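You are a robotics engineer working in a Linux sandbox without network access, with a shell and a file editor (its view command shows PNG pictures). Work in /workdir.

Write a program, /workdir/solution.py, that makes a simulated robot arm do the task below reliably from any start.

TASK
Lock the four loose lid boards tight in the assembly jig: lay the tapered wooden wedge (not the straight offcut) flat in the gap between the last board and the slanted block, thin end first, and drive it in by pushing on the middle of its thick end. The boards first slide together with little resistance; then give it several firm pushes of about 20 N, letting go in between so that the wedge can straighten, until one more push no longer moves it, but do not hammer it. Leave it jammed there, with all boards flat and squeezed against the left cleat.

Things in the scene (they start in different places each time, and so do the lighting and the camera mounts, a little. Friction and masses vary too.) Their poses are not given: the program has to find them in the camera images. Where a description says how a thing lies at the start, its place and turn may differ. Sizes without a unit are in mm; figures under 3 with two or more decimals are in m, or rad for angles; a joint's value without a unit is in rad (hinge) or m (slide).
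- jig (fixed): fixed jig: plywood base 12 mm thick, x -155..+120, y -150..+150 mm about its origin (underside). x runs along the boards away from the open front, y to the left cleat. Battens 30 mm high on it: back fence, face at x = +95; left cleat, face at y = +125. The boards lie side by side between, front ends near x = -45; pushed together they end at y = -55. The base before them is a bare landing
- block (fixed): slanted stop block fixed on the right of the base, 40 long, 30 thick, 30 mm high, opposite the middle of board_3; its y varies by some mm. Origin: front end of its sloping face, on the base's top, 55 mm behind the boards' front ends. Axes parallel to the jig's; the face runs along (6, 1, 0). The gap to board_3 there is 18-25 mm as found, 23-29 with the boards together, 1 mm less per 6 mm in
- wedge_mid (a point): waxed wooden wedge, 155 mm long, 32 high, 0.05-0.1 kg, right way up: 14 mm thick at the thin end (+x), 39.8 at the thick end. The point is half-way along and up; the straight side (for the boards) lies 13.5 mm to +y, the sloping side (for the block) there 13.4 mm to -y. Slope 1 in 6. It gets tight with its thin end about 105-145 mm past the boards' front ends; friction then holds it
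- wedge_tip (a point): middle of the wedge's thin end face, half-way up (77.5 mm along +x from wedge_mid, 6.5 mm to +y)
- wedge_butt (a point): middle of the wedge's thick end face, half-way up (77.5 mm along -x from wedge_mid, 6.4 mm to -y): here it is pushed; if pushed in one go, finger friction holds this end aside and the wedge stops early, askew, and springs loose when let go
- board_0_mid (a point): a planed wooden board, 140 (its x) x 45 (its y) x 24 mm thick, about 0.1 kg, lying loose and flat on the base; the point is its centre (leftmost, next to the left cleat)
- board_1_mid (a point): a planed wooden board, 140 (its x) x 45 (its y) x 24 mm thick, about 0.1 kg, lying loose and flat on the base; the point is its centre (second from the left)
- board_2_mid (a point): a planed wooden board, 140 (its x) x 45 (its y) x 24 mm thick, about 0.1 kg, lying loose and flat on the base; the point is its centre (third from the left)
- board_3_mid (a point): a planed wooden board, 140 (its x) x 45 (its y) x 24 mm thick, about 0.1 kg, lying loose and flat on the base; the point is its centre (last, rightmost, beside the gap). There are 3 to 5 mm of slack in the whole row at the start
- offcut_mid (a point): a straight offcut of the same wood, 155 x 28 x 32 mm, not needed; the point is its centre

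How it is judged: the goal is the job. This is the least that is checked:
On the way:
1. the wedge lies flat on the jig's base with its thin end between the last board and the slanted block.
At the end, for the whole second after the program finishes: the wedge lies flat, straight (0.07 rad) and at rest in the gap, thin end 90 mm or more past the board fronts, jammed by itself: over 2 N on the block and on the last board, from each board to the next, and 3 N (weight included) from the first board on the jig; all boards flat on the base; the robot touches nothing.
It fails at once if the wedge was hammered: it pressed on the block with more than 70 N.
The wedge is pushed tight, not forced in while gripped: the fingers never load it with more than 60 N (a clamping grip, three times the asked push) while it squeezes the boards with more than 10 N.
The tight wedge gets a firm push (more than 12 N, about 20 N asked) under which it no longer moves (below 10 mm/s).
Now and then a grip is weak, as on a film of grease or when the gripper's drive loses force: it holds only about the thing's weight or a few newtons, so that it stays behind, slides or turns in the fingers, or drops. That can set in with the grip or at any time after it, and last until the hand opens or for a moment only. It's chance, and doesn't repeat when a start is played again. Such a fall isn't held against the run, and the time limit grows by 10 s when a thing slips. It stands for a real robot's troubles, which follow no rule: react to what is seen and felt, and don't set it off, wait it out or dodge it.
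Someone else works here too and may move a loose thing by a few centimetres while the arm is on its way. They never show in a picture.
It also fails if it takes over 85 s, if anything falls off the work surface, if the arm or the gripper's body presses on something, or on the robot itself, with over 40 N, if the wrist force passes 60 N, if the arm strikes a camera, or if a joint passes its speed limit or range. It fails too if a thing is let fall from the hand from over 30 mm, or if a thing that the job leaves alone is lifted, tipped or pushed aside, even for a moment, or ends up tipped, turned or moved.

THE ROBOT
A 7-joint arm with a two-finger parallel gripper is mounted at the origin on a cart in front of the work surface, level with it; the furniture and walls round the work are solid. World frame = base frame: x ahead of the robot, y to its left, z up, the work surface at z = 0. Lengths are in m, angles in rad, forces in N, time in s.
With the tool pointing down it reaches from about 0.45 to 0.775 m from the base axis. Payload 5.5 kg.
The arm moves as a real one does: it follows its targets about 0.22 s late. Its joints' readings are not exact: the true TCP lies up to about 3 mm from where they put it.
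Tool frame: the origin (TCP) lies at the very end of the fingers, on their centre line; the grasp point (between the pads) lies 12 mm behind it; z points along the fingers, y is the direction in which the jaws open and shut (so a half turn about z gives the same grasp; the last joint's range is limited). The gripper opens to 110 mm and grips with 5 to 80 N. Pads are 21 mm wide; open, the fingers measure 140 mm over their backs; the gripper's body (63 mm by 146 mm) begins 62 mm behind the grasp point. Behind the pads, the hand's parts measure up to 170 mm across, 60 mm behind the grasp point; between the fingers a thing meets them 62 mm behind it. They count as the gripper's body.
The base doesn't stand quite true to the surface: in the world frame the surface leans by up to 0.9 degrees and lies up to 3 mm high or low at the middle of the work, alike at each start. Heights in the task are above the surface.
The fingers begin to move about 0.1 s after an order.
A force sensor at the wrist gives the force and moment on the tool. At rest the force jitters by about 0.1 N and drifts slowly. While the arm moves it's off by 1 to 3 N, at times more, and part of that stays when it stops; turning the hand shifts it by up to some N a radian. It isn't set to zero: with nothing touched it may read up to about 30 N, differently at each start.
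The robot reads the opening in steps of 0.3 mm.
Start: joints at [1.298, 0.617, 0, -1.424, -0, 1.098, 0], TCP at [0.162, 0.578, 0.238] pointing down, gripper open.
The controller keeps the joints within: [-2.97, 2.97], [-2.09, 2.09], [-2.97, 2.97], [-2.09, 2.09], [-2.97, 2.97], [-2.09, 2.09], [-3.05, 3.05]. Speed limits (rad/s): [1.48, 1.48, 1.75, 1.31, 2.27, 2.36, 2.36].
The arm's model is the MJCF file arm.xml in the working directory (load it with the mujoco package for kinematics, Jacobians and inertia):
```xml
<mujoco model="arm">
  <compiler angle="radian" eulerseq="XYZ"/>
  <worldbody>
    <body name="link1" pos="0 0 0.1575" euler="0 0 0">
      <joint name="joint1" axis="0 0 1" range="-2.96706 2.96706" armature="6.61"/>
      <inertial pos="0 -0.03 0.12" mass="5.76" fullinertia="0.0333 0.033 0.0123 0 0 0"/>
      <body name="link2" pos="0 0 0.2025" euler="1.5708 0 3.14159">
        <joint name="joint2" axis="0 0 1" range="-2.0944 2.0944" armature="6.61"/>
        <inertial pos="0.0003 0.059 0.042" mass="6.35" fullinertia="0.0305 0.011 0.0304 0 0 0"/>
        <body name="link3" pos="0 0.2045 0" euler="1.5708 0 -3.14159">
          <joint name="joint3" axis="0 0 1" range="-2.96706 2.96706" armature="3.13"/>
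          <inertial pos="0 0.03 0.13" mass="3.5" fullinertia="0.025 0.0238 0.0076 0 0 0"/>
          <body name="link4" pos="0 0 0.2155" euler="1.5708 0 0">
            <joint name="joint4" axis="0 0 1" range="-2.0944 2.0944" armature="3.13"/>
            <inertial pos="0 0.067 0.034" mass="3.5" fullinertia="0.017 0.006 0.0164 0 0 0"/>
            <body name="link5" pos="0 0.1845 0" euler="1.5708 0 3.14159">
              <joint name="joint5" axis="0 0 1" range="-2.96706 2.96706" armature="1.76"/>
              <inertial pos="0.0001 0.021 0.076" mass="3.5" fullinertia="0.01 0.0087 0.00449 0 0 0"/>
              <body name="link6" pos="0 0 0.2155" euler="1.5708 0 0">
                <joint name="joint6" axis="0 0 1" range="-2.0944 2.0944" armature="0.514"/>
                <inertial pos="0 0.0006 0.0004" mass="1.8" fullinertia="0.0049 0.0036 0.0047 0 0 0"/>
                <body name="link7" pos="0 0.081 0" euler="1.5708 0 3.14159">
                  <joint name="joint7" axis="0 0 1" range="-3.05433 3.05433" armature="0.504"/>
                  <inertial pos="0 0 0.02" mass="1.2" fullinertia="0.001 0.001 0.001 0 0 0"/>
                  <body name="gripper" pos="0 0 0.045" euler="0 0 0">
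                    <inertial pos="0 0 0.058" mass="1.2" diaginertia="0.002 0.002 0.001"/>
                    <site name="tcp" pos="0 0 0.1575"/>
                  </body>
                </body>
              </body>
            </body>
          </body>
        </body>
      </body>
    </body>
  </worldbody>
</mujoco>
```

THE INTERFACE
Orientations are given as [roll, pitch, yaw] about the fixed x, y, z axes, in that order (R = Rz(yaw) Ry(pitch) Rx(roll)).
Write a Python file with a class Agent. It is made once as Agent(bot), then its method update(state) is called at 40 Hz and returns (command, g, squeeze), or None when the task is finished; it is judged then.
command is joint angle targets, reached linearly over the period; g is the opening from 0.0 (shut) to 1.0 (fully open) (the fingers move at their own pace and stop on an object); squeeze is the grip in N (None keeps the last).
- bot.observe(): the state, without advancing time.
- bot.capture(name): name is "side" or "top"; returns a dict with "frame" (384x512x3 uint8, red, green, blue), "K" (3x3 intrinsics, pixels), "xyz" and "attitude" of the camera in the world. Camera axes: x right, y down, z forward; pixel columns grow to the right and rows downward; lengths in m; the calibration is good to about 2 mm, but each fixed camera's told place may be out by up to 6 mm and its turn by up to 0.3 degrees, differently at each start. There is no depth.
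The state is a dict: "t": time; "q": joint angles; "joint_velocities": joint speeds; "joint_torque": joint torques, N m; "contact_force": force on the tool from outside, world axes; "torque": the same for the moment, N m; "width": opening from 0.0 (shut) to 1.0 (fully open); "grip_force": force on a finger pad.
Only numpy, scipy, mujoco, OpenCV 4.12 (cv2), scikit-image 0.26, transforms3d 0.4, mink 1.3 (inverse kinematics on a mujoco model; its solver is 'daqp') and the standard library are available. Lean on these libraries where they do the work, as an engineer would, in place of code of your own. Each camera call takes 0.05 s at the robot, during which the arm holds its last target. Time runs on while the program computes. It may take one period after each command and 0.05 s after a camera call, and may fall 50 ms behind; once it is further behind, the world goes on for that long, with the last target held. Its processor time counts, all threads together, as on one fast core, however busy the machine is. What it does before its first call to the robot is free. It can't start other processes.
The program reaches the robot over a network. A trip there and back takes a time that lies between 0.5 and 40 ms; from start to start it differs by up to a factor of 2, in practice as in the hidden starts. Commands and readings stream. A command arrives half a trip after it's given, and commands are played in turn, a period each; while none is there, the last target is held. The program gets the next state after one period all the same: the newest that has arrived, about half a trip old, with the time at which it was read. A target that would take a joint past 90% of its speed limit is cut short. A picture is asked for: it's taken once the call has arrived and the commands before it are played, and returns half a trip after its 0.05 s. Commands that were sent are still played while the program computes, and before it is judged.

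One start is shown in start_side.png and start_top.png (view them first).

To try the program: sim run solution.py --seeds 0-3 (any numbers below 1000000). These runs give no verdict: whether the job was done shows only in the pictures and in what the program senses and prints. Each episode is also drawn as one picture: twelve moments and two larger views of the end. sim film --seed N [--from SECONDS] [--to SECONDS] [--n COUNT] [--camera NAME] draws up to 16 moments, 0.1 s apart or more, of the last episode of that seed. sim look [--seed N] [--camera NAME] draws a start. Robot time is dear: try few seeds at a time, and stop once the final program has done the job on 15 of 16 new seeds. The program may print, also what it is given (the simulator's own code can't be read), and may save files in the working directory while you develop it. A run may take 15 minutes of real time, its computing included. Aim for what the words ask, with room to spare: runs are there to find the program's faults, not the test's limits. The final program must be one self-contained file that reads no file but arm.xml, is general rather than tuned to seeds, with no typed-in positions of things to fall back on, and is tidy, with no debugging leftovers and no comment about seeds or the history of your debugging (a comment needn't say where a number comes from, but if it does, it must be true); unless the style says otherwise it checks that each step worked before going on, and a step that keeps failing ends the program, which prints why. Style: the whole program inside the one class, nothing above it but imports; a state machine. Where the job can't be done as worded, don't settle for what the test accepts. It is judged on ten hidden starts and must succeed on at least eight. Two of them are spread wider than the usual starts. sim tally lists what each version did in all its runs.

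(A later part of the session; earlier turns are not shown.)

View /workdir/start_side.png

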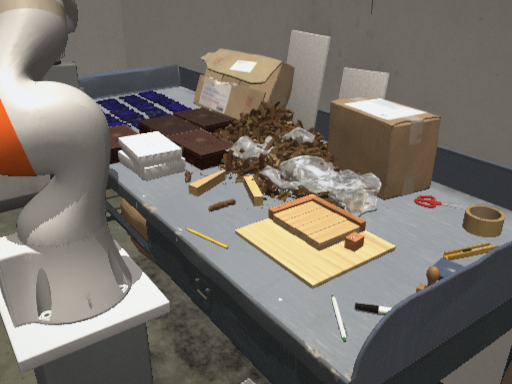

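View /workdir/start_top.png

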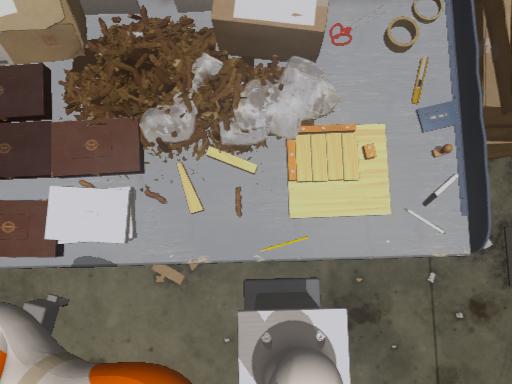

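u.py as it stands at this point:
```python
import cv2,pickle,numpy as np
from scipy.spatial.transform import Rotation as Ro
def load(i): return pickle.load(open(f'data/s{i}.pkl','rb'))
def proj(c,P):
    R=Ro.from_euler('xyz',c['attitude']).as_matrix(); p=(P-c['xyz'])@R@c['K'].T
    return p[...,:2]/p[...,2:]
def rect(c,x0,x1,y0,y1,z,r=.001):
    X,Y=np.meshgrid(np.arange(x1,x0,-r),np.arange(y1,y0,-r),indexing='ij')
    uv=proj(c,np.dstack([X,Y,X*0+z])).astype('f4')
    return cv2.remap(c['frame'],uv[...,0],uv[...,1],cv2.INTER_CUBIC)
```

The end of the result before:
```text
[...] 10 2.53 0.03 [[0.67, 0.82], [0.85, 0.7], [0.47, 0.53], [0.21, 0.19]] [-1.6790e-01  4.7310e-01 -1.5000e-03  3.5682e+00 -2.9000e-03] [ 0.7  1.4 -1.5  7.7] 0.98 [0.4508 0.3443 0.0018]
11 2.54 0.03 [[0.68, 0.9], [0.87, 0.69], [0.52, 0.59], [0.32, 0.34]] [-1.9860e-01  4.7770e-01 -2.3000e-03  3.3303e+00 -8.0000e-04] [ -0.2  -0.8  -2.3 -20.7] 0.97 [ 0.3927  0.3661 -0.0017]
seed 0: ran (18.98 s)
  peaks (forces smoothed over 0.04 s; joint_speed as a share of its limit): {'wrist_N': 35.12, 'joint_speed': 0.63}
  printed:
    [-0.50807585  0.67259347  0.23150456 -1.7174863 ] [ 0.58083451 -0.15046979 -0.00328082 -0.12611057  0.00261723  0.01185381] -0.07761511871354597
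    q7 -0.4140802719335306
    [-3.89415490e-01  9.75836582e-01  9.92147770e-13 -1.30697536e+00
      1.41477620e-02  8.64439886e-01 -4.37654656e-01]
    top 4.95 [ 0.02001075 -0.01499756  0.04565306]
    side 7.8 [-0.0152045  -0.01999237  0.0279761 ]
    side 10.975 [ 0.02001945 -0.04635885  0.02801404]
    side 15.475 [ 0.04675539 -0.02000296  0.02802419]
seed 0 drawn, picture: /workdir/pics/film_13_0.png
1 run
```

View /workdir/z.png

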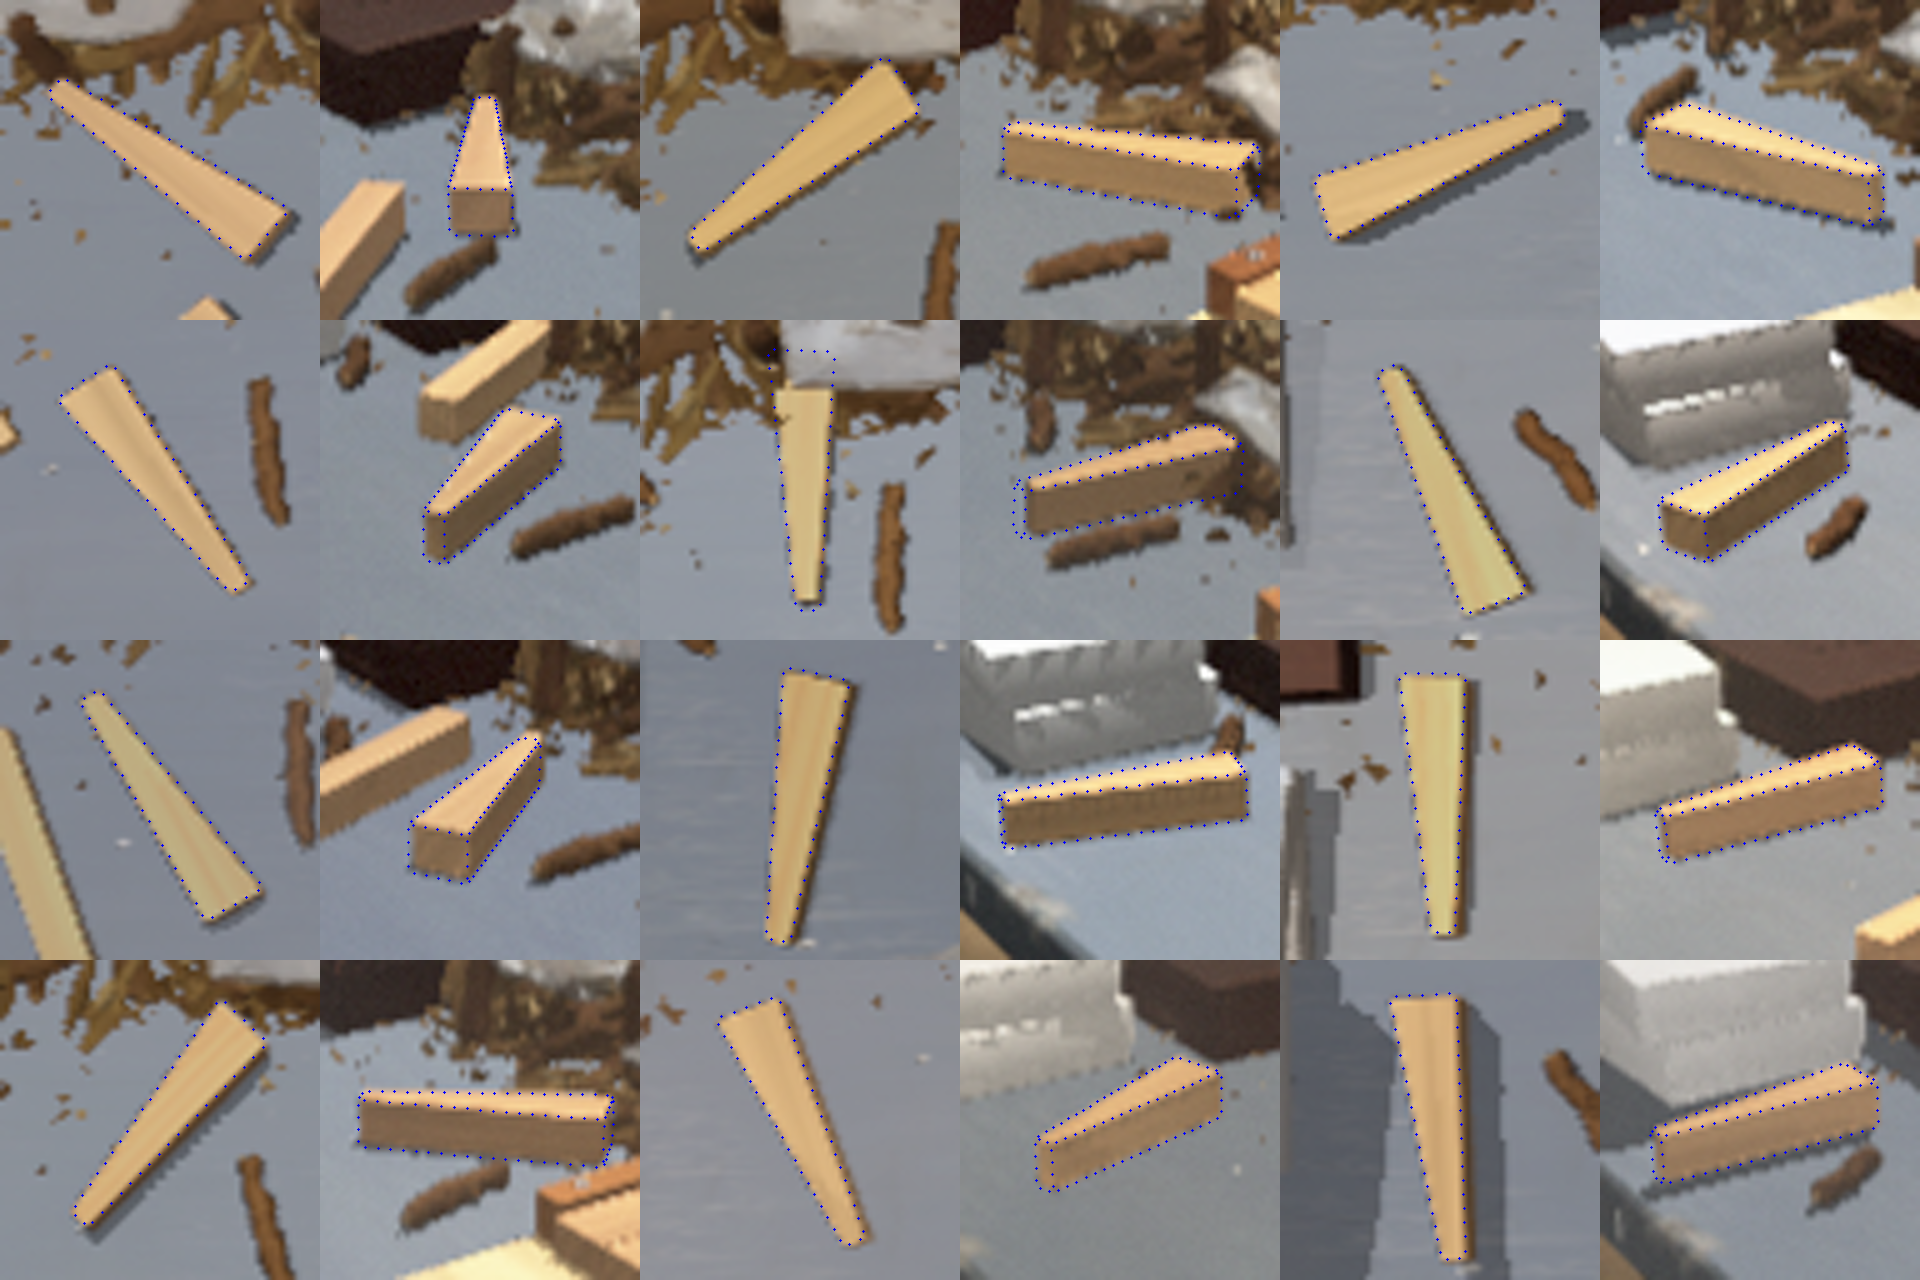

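```bash
cd /workdir; python -c "import matplotlib" ; python -c "
import numpy as np
np.set_printoptions(linewidth=200,suppress=True,precision=2)
L=np.load('log.npy')
for a,b,k in((3.6,5.4,3),(7.3,8.2,1),(10.7,11.3,1),(15.3,18.4,2)):
  for r in L[(L[:,0]>a)&(L[:,0]<b)][::k]: print(round(r[0],3),r[1:4]*1e3,r[5:8]*1e3,r[9:12],r[12:])
  print()
from u import *
d=load(0);d=pickle.load(open('data/fing.pkl','rb'))
cv2.imwrite('z.png',cv2.resize(np.hstack([d['top']['frame'][60:300,230:490],d['side']['frame'][60:300,200:460]])[...,::-1],None,fx=3.5,fy=3.5,interpolation=cv2.INTER_CUBIC))
"
```

View /workdir/pics/film_13_0.png

View /workdir/z.png

```text
3.625 [ 32.19 -89.12  55.  ] [ 32.15 -89.07  56.25] [ 2.15  4.13 -8.57] [ 0.19 -0.12  0.02]
3.7 [ 32.19 -89.12  55.  ] [ 32.17 -89.1   55.6 ] [ 2.23  4.38 -8.12] [ 0.19 -0.11  0.02]
3.775 [ 32.19 -89.12  54.81] [ 32.18 -89.11  55.29] [ 2.28  4.34 -8.07] [ 0.2  -0.11  0.01]
3.85 [ 32.19 -89.12  54.12] [ 32.19 -89.12  55.13] [ 2.26  4.32 -7.89] [ 0.2  -0.11  0.02]
3.925 [ 32.19 -89.12  53.38] [ 32.2  -89.12  54.99] [ 2.16  4.41 -7.89] [ 0.2  -0.1   0.02]
4.0 [ 32.19 -89.12  52.62] [ 32.21 -89.12  54.65] [ 1.93  4.57 -7.77] [ 0.2  -0.1   0.01]
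4.075 [ 32.19 -89.12  51.88] [ 32.21 -89.12  54.13] [ 2.21  4.59 -7.61] [ 0.2  -0.1   0.02]
4.15 [ 32.19 -89.12  51.12] [ 32.2  -89.12  53.49] [ 2.3   4.6  -7.77] [ 0.2  -0.12  0.01]
4.225 [ 32.19 -89.12  50.37] [ 32.2  -89.12  52.79] [ 2.57  4.49 -7.66] [ 0.21 -0.12  0.02]
4.3 [ 32.19 -89.12  49.62] [ 32.2  -89.12  52.07] [ 2.62  4.47 -7.86] [ 0.2  -0.11  0.02]
4.375 [ 32.19 -89.12  48.87] [ 32.2  -89.12  51.33] [ 2.11  4.53 -8.05] [ 0.2  -0.11  0.01]
4.45 [ 32.19 -89.12  48.12] [ 32.2  -89.12  50.58] [ 2.41  4.54 -8.19] [ 0.2  -0.11  0.02]
4.525 [ 32.19 -89.12  47.37] [ 32.2  -89.12  49.84] [ 2.4   4.48 -7.67] [ 0.19 -0.1   0.01]
4.6 [ 32.19 -89.12  46.62] [ 32.2  -89.12  49.09] [ 2.38  4.5  -7.67] [ 0.19 -0.11  0.01]
4.675 [ 32.19 -89.12  45.87] [ 32.2  -89.12  48.34] [ 2.1   4.34 -7.82] [ 0.2  -0.1   0.01]
4.75 [ 32.19 -89.12  45.12] [ 32.2  -89.12  47.59] [ 2.21  4.15 -7.62] [ 0.21 -0.11  0.02]
4.825 [ 32.19 -89.12  44.37] [ 32.2  -89.12  46.84] [ 2.25  4.41 -7.94] [ 0.19 -0.11  0.02]
4.9 [ 32.19 -89.12  43.62] [ 32.2  -89.12  46.09] [ 2.34  4.38 -7.79] [ 0.19 -0.11  0.01]
4.975 [ 32.19 -89.12  45.65] [ 32.21 -89.12  45.61] [-5.37  6.81 14.12] [ 0.68  1.3  -0.01]
5.05 [ 32.19 -89.12  45.65] [ 32.23 -89.13  45.54] [-10.9    8.34  28.72] [ 1.07  2.36 -0.01]
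5.125 [ 32.19 -89.12  45.65] [ 32.2  -89.12  45.64] [-6.8   7.07 13.56] [ 0.77  1.55 -0.01]
5.2 [ 32.19 -89.12  45.65] [ 32.19 -89.12  45.7 ] [-3.44  6.01  4.93] [ 0.54  0.93 -0.01]
5.275 [ 32.19 -89.12  45.65] [ 32.18 -89.12  45.73] [-1.61  5.46  0.68] [0.42 0.58 0.  ]
5.35 [ 32.19 -89.12  46.01] [ 32.18 -89.12  45.75] [-0.65  5.35 -1.32] [ 0.37  0.42 -0.  ]

7.325 [  -4.9  -100.37   28.  ] [  -8.53 -100.98   28.  ] [ 2.58  4.33 -7.93] [ 0.19 -0.11  0.01]
7.35 [  -4.53 -100.31   28.  ] [  -8.16 -100.92   28.  ] [ 2.56  4.31 -7.62] [ 0.19 -0.11  0.01]
7.375 [  -4.16 -100.25   28.  ] [  -7.8  -100.86   28.  ] [ 2.5   4.39 -7.74] [ 0.19 -0.11  0.02]
7.4 [  -3.79 -100.19   28.  ] [  -7.43 -100.8    28.  ] [ 2.36  4.35 -7.51] [ 0.19 -0.11  0.02]
7.425 [  -3.42 -100.13   28.  ] [  -7.06 -100.74   28.  ] [ 2.16  4.38 -7.9 ] [ 0.19 -0.11  0.01]
7.45 [  -3.05 -100.07   28.  ] [  -6.69 -100.68   28.  ] [ 2.43  4.31 -7.93] [ 0.18 -0.12  0.01]
7.475 [  -2.68 -100.     28.  ] [  -6.32 -100.61   28.  ] [ 2.56  4.37 -7.95] [ 0.19 -0.12  0.02]
7.5 [ -2.31 -99.94  28.  ] [  -5.95 -100.55   28.  ] [ 2.56  4.48 -7.65] [ 0.2  -0.12  0.02]
7.525 [ -1.94 -99.88  28.  ] [  -5.58 -100.49   28.  ] [ 2.65  4.65 -7.71] [ 0.2  -0.12  0.02]
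7.55 [ -1.57 -99.82  28.  ] [  -5.21 -100.43   28.  ] [ 2.68  4.75 -7.8 ] [ 0.21 -0.12  0.02]
7.575 [ -1.2  -99.76  28.  ] [  -4.85 -100.37   28.  ] [ 2.6   4.74 -7.93] [ 0.2  -0.12  0.02]
7.6 [ -0.83 -99.7   28.  ] [  -4.47 -100.3    28.  ] [ 2.61  4.67 -7.93] [ 0.2  -0.13  0.02]
7.625 [ -0.46 -99.63  28.  ] [  -4.1  -100.24   28.  ] [ 2.45  4.7  -8.12] [ 0.2  -0.13  0.02]
7.65 [ -0.09 -99.57  28.  ] [  -3.73 -100.18   28.  ] [ 2.42  4.49 -7.81] [ 0.21 -0.12  0.01]
7.675 [  0.28 -99.51  28.  ] [  -3.37 -100.12   28.  ] [ 2.25  4.68 -7.8 ] [ 0.21 -0.12  0.01]
7.7 [  0.65 -99.45  28.  ] [  -2.99 -100.06   28.  ] [ 2.43  4.76 -7.93] [ 0.21 -0.12  0.02]
7.725 [  1.02 -99.39  28.  ] [  -2.63 -100.     28.  ] [ 2.28  4.76 -8.09] [ 0.21 -0.11  0.02]
7.75 [  1.39 -99.33  28.  ] [ -2.25 -99.94  28.  ] [ 2.32  4.68 -7.82] [ 0.2  -0.12  0.02]
7.775 [  1.76 -99.26  28.  ] [ -1.88 -99.88  28.  ] [ 2.47  4.87 -7.83] [ 0.21 -0.11  0.02]
7.8 [ -1.71 -99.84  28.  ] [ -1.71 -99.84  27.98] [-7.38  3.33 -0.29] [0.3  1.74 0.15]
7.825 [ -1.71 -99.84  28.  ] [ -1.66 -99.83  27.96] [-11.58   3.08   3.36] [0.34 2.46 0.2 ]
7.85 [ -1.71 -99.84  28.  ] [ -1.6  -99.82  27.96] [-16.4    2.58   7.35] [0.4  3.37 0.26]
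7.875 [ -1.71 -99.84  28.  ] [ -1.54 -99.82  27.95] [-21.15   2.38  11.61] [0.48 4.26 0.3 ]
7.9 [ -1.71 -99.84  28.  ] [ -1.55 -99.82  27.95] [-21.55   2.57  12.69] [0.54 4.34 0.31]
7.925 [ -1.71 -99.84  28.  ] [ -1.59 -99.84  27.96] [-18.41   3.23   9.99] [0.57 3.72 0.29]
7.95 [ -1.71 -99.84  28.  ] [ -1.62 -99.9   27.96] [-15.11   3.18   7.06] [0.48 3.1  0.24]
7.975 [ -1.71 -99.84  28.  ] [ -1.66 -99.93  27.97] [-12.53   2.82   4.47] [0.35 2.63 0.22]
8.0 [ -1.71 -99.84  28.  ] [ -1.7  -99.94  27.98] [-10.12   3.01   2.45] [0.3  2.18 0.17]
8.025 [ -1.71 -99.84  28.  ] [ -1.72 -99.94  27.98] [-7.96  3.1   0.57] [0.26 1.8  0.16]
8.05 [ -1.71 -99.84  28.  ] [ -1.75 -99.94  27.99] [-6.17  3.37 -1.04] [0.2  1.49 0.13]
8.075 [ -1.71 -99.84  28.  ] [ -1.76 -99.94  27.99] [-4.71  3.47 -2.09] [0.18 1.23 0.11]
8.1 [ -1.71 -99.84  28.  ] [ -1.78 -99.95  27.99] [-3.52  3.53 -3.04] [0.16 1.02 0.1 ]
8.125 [ -1.71 -99.84  28.  ] [ -1.79 -99.95  27.99] [-2.75  3.45 -3.85] [0.12 0.86 0.09]
8.15 [ -1.71 -99.84  28.  ] [ -1.8  -99.95  27.99] [-2.02  3.48 -4.35] [0.11 0.72 0.07]
8.175 [ -1.71 -99.84  28.  ] [ -1.81 -99.95  27.99] [-1.39  3.5  -4.86] [0.1  0.62 0.07]

10.725 [  37.33 -119.95   28.  ] [  38.15 -124.81   28.  ] [ 2.49  4.24 -7.28] [ 0.19 -0.11  0.01]
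10.75 [  37.25 -119.45   28.  ] [  38.07 -124.31   28.  ] [ 2.17  4.15 -7.33] [ 0.19 -0.1   0.01]
10.775 [  37.17 -118.96   28.  ] [  37.98 -123.82   28.  ] [ 1.94  4.16 -7.34] [ 0.2  -0.1   0.02]
10.8 [  37.08 -118.47   28.  ] [  37.9  -123.33   28.  ] [ 2.07  4.05 -7.48] [ 0.19 -0.11  0.01]
10.825 [  37.   -117.98   28.  ] [  37.82 -122.84   28.  ] [ 2.23  4.   -7.47] [ 0.19 -0.1   0.01]
10.85 [  36.92 -117.48   28.  ] [  37.74 -122.34   28.  ] [ 2.13  4.29 -7.56] [ 0.2  -0.11  0.02]
10.875 [  36.84 -116.99   28.  ] [  37.65 -121.85   28.  ] [ 2.04  4.32 -7.48] [ 0.2  -0.11  0.02]
10.9 [  36.76 -116.5    28.  ] [  37.57 -121.36   28.  ] [ 2.55  4.38 -7.7 ] [ 0.2  -0.11  0.02]
10.925 [  36.67 -116.     28.  ] [  37.49 -120.86   28.  ] [ 2.35  4.18 -8.  ] [ 0.2  -0.1   0.01]
10.95 [  36.59 -115.51   28.  ] [  37.41 -120.37   28.  ] [ 2.61  4.34 -7.95] [ 0.2  -0.11  0.02]
10.975 [  37.35 -120.06   28.  ] [  37.37 -120.05   28.01] [  4.28  -6.91 -11.29] [-2.   -0.31  0.06]
11.0 [  37.35 -120.06   28.  ] [  37.35 -120.01   28.04] [  5.98 -10.44 -13.72] [-2.86 -0.42  0.07]
11.025 [  37.35 -120.06   28.  ] [  37.33 -119.93   28.05] [  7.46 -15.67 -15.61] [-3.91 -0.59  0.08]
11.05 [  37.35 -120.06   28.  ] [  37.32 -119.86   28.07] [  9.03 -20.23 -17.94] [-4.89 -0.75  0.08]
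11.075 [  37.35 -120.06   28.  ] [  37.31 -119.88   28.08] [  8.99 -19.96 -18.62] [-4.86 -0.8   0.07]
11.1 [  37.35 -120.06   28.  ] [  37.31 -119.96   28.08] [  8.62 -16.19 -17.3 ] [-4.04 -0.82  0.06]
11.125 [  37.35 -120.06   28.  ] [  37.26 -120.07   28.08] [  7.3  -13.29 -15.69] [-3.43 -0.65  0.07]
11.15 [  37.35 -120.06   28.  ] [  37.27 -120.12   28.07] [  6.18 -10.53 -14.16] [-2.86 -0.51  0.07]
11.175 [  37.35 -120.06   28.  ] [  37.28 -120.15   28.06] [  5.38  -8.19 -13.03] [-2.37 -0.43  0.06]
11.2 [  37.35 -120.06   28.  ] [  37.29 -120.18   28.05] [  4.8   -6.11 -12.05] [-1.96 -0.36  0.07]
11.225 [  37.35 -120.06   28.  ] [  37.3  -120.21   28.04] [  4.35  -4.58 -11.18] [-1.64 -0.3   0.05]
11.25 [  37.35 -120.06   28.  ] [  37.3  -120.23   28.04] [  3.82  -3.36 -10.58] [-1.37 -0.24  0.06]
11.275 [  37.35 -120.06   28.  ] [  37.31 -120.25   28.03] [  3.27  -2.37 -10.12] [-1.16 -0.19  0.05]

15.325 [ 58.29 -89.84  28.  ] [ 60.73 -89.44  28.  ] [ 2.22  4.32 -7.68] [ 0.18 -0.11  0.02]
15.375 [ 57.8  -89.92  28.  ] [ 60.23 -89.52  28.  ] [ 2.47  4.06 -7.71] [ 0.19 -0.11  0.02]
15.425 [ 57.31 -90.01  28.  ] [ 59.74 -89.6   28.  ] [ 2.55  4.31 -7.69] [ 0.19 -0.11  0.02]
15.475 [ 59.41 -89.66  28.  ] [ 59.41 -89.66  28.02] [  8.87   4.97 -12.15] [ 0.19 -1.42  0.06]
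15.525 [ 59.41 -89.66  28.  ] [ 59.33 -89.67  28.06] [ 14.59   5.21 -16.05] [ 0.14 -2.6   0.1 ]
15.575 [ 59.41 -89.66  28.  ] [ 59.29 -89.67  28.08] [ 17.97   5.08 -19.01] [ 0.08 -3.27  0.12]
15.625 [ 59.41 -89.66  28.  ] [ 59.32 -89.61  28.07] [ 14.09   4.96 -16.25] [ 0.1  -2.41  0.09]
15.675 [ 59.41 -89.66  28.  ] [ 59.38 -89.56  28.05] [ 10.81   5.39 -13.45] [ 0.26 -1.75  0.07]
15.725 [ 59.41 -89.66  28.  ] [ 59.42 -89.55  28.03] [  8.3    5.46 -11.51] [ 0.3  -1.26  0.06]
15.775 [ 59.41 -89.66  28.  ] [ 59.45 -89.55  28.02] [  6.48   5.52 -10.36] [ 0.33 -0.92  0.04]
15.825 [ 59.41 -89.66  28.  ] [ 59.46 -89.55  28.02] [ 5.37  5.46 -9.6 ] [ 0.35 -0.71  0.03]
15.875 [ 59.39 -89.66  28.  ] [ 59.47 -89.55  28.01] [ 4.64  5.46 -8.93] [ 0.35 -0.57  0.03]
15.925 [ 59.33 -89.67  28.  ] [ 59.48 -89.55  28.01] [ 4.22  5.55 -8.84] [ 0.36 -0.5   0.02]
15.975 [ 59.23 -89.69  28.  ] [ 59.48 -89.55  28.01] [ 3.92  5.63 -8.64] [ 0.37 -0.44  0.02]
16.025 [ 59.14 -89.7   28.  ] [ 59.48 -89.55  28.01] [ 4.01  5.51 -8.51] [ 0.37 -0.44  0.02]
16.075 [ 59.04 -89.72  28.  ] [ 59.48 -89.56  28.01] [ 4.3   5.58 -8.74] [ 0.38 -0.52  0.02]
16.125 [ 58.94 -89.73  28.  ] [ 59.49 -89.58  28.01] [ 5.18  5.49 -9.44] [ 0.34 -0.67  0.03]
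16.175 [ 58.84 -89.75  28.  ] [ 59.48 -89.6   28.02] [  6.1    5.28 -10.16] [ 0.28 -0.87  0.04]
16.225 [ 58.74 -89.77  28.  ] [ 59.45 -89.63  28.02] [  7.08   5.12 -10.9 ] [ 0.23 -1.04  0.04]
16.275 [ 58.64 -89.78  28.  ] [ 59.43 -89.65  28.03] [  8.03   4.86 -11.5 ] [ 0.17 -1.23  0.06]
16.325 [ 58.54 -89.8   28.  ] [ 59.42 -89.65  28.03] [  9.     4.83 -12.23] [ 0.15 -1.45  0.06]
16.375 [ 58.45 -89.82  28.  ] [ 59.4  -89.65  28.04] [ 10.06   4.8  -13.05] [ 0.14 -1.68  0.07]
16.425 [ 58.35 -89.83  28.  ] [ 59.38 -89.65  28.04] [ 11.26   4.94 -13.8 ] [ 0.12 -1.9   0.08]
16.475 [ 58.25 -89.85  28.  ] [ 59.36 -89.66  28.05] [ 12.57   5.13 -14.65] [ 0.11 -2.14  0.09]
16.525 [ 58.15 -89.87  28.  ] [ 59.35 -89.66  28.06] [ 13.8    5.16 -15.5 ] [ 0.1  -2.38  0.1 ]
16.575 [ 58.05 -89.88  28.  ] [ 59.33 -89.66  28.06] [ 15.     5.17 -16.32] [ 0.09 -2.62  0.1 ]
16.625 [ 57.95 -89.9   28.  ] [ 59.31 -89.66  28.07] [ 16.21   5.27 -17.2 ] [ 0.08 -2.85  0.11]
16.675 [ 57.85 -89.92  28.  ] [ 59.29 -89.66  28.07] [ 17.44   5.34 -18.  ] [ 0.06 -3.1   0.11]
16.725 [ 57.76 -89.93  28.  ] [ 59.28 -89.67  28.08] [ 18.67   5.46 -19.07] [ 0.04 -3.35  0.12]
16.775 [ 57.66 -89.95  28.  ] [ 59.26 -89.67  28.08] [ 19.92   5.45 -19.91] [ 0.03 -3.6   0.11]
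16.825 [ 57.56 -89.96  28.  ] [ 59.24 -89.67  28.09] [ 21.27   5.49 -20.78] [ 0.01 -3.84  0.12]
16.875 [ 57.46 -89.98  28.  ] [ 59.23 -89.67  28.09] [ 22.55   5.56 -21.66] [-0.02 -4.09  0.12]
16.925 [ 57.36 -90.    28.  ] [ 59.22 -89.67  28.1 ] [ 23.92   5.51 -22.68] [-0.03 -4.35  0.12]
16.975 [ 59.2  -89.69  28.  ] [ 59.2  -89.68  28.1 ] [ 25.06   5.49 -23.62] [-0.05 -4.6   0.12]
17.025 [ 59.2  -89.69  28.  ] [ 59.18 -89.68  28.11] [ 26.34   5.52 -24.37] [-0.07 -4.84  0.11]
17.075 [ 59.2  -89.69  28.  ] [ 59.19 -89.65  28.11] [ 25.13   5.61 -23.93] [-0.06 -4.62  0.11]
17.125 [ 59.2  -89.69  28.  ] [ 59.27 -89.56  28.09] [ 19.09   5.88 -19.13] [ 0.15 -3.44  0.11]
17.175 [ 59.2  -89.69  28.  ] [ 59.33 -89.56  28.07] [ 14.53   5.73 -15.89] [ 0.21 -2.54  0.09]
17.225 [ 59.2  -89.69  28.  ] [ 59.37 -89.55  28.05] [ 11.47   5.54 -13.76] [ 0.26 -1.92  0.08]
17.275 [ 59.2  -89.69  28.  ] [ 59.4  -89.56  28.04] [  9.45   5.6  -12.34] [ 0.29 -1.53  0.06]
17.325 [ 59.2  -89.69  28.  ] [ 59.42 -89.56  28.03] [  8.04   5.57 -11.53] [ 0.31 -1.27  0.06]
17.375 [ 59.2  -89.69  28.  ] [ 59.43 -89.55  28.03] [  7.3    5.48 -10.9 ] [ 0.32 -1.1   0.04]
17.425 [ 59.2  -89.69  28.  ] [ 59.44 -89.55  28.02] [  6.74   5.46 -10.56] [ 0.33 -1.    0.04]
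17.475 [ 59.43 -89.65  28.  ] [ 59.44 -89.55  28.02] [  6.41   5.53 -10.38] [ 0.33 -0.93  0.04]
17.525 [ 61.03 -89.39  28.  ] [ 59.44 -89.55  28.02] [  6.18   5.43 -10.25] [ 0.34 -0.9   0.04]
17.575 [ 63.29 -89.01  28.  ] [ 59.45 -89.55  28.02] [  5.75   5.35 -10.13] [ 0.34 -0.83  0.03]
17.625 [ 64.89 -88.74  28.  ] [ 59.52 -89.54  28.01] [ 2.37  4.91 -8.36] [ 0.29 -0.17  0.02]

Traceback (most recent call last):
  File "<string>", line 1, in <module>
    import matplotlib
ModuleNotFoundError: No module named 'matplotlib'
```

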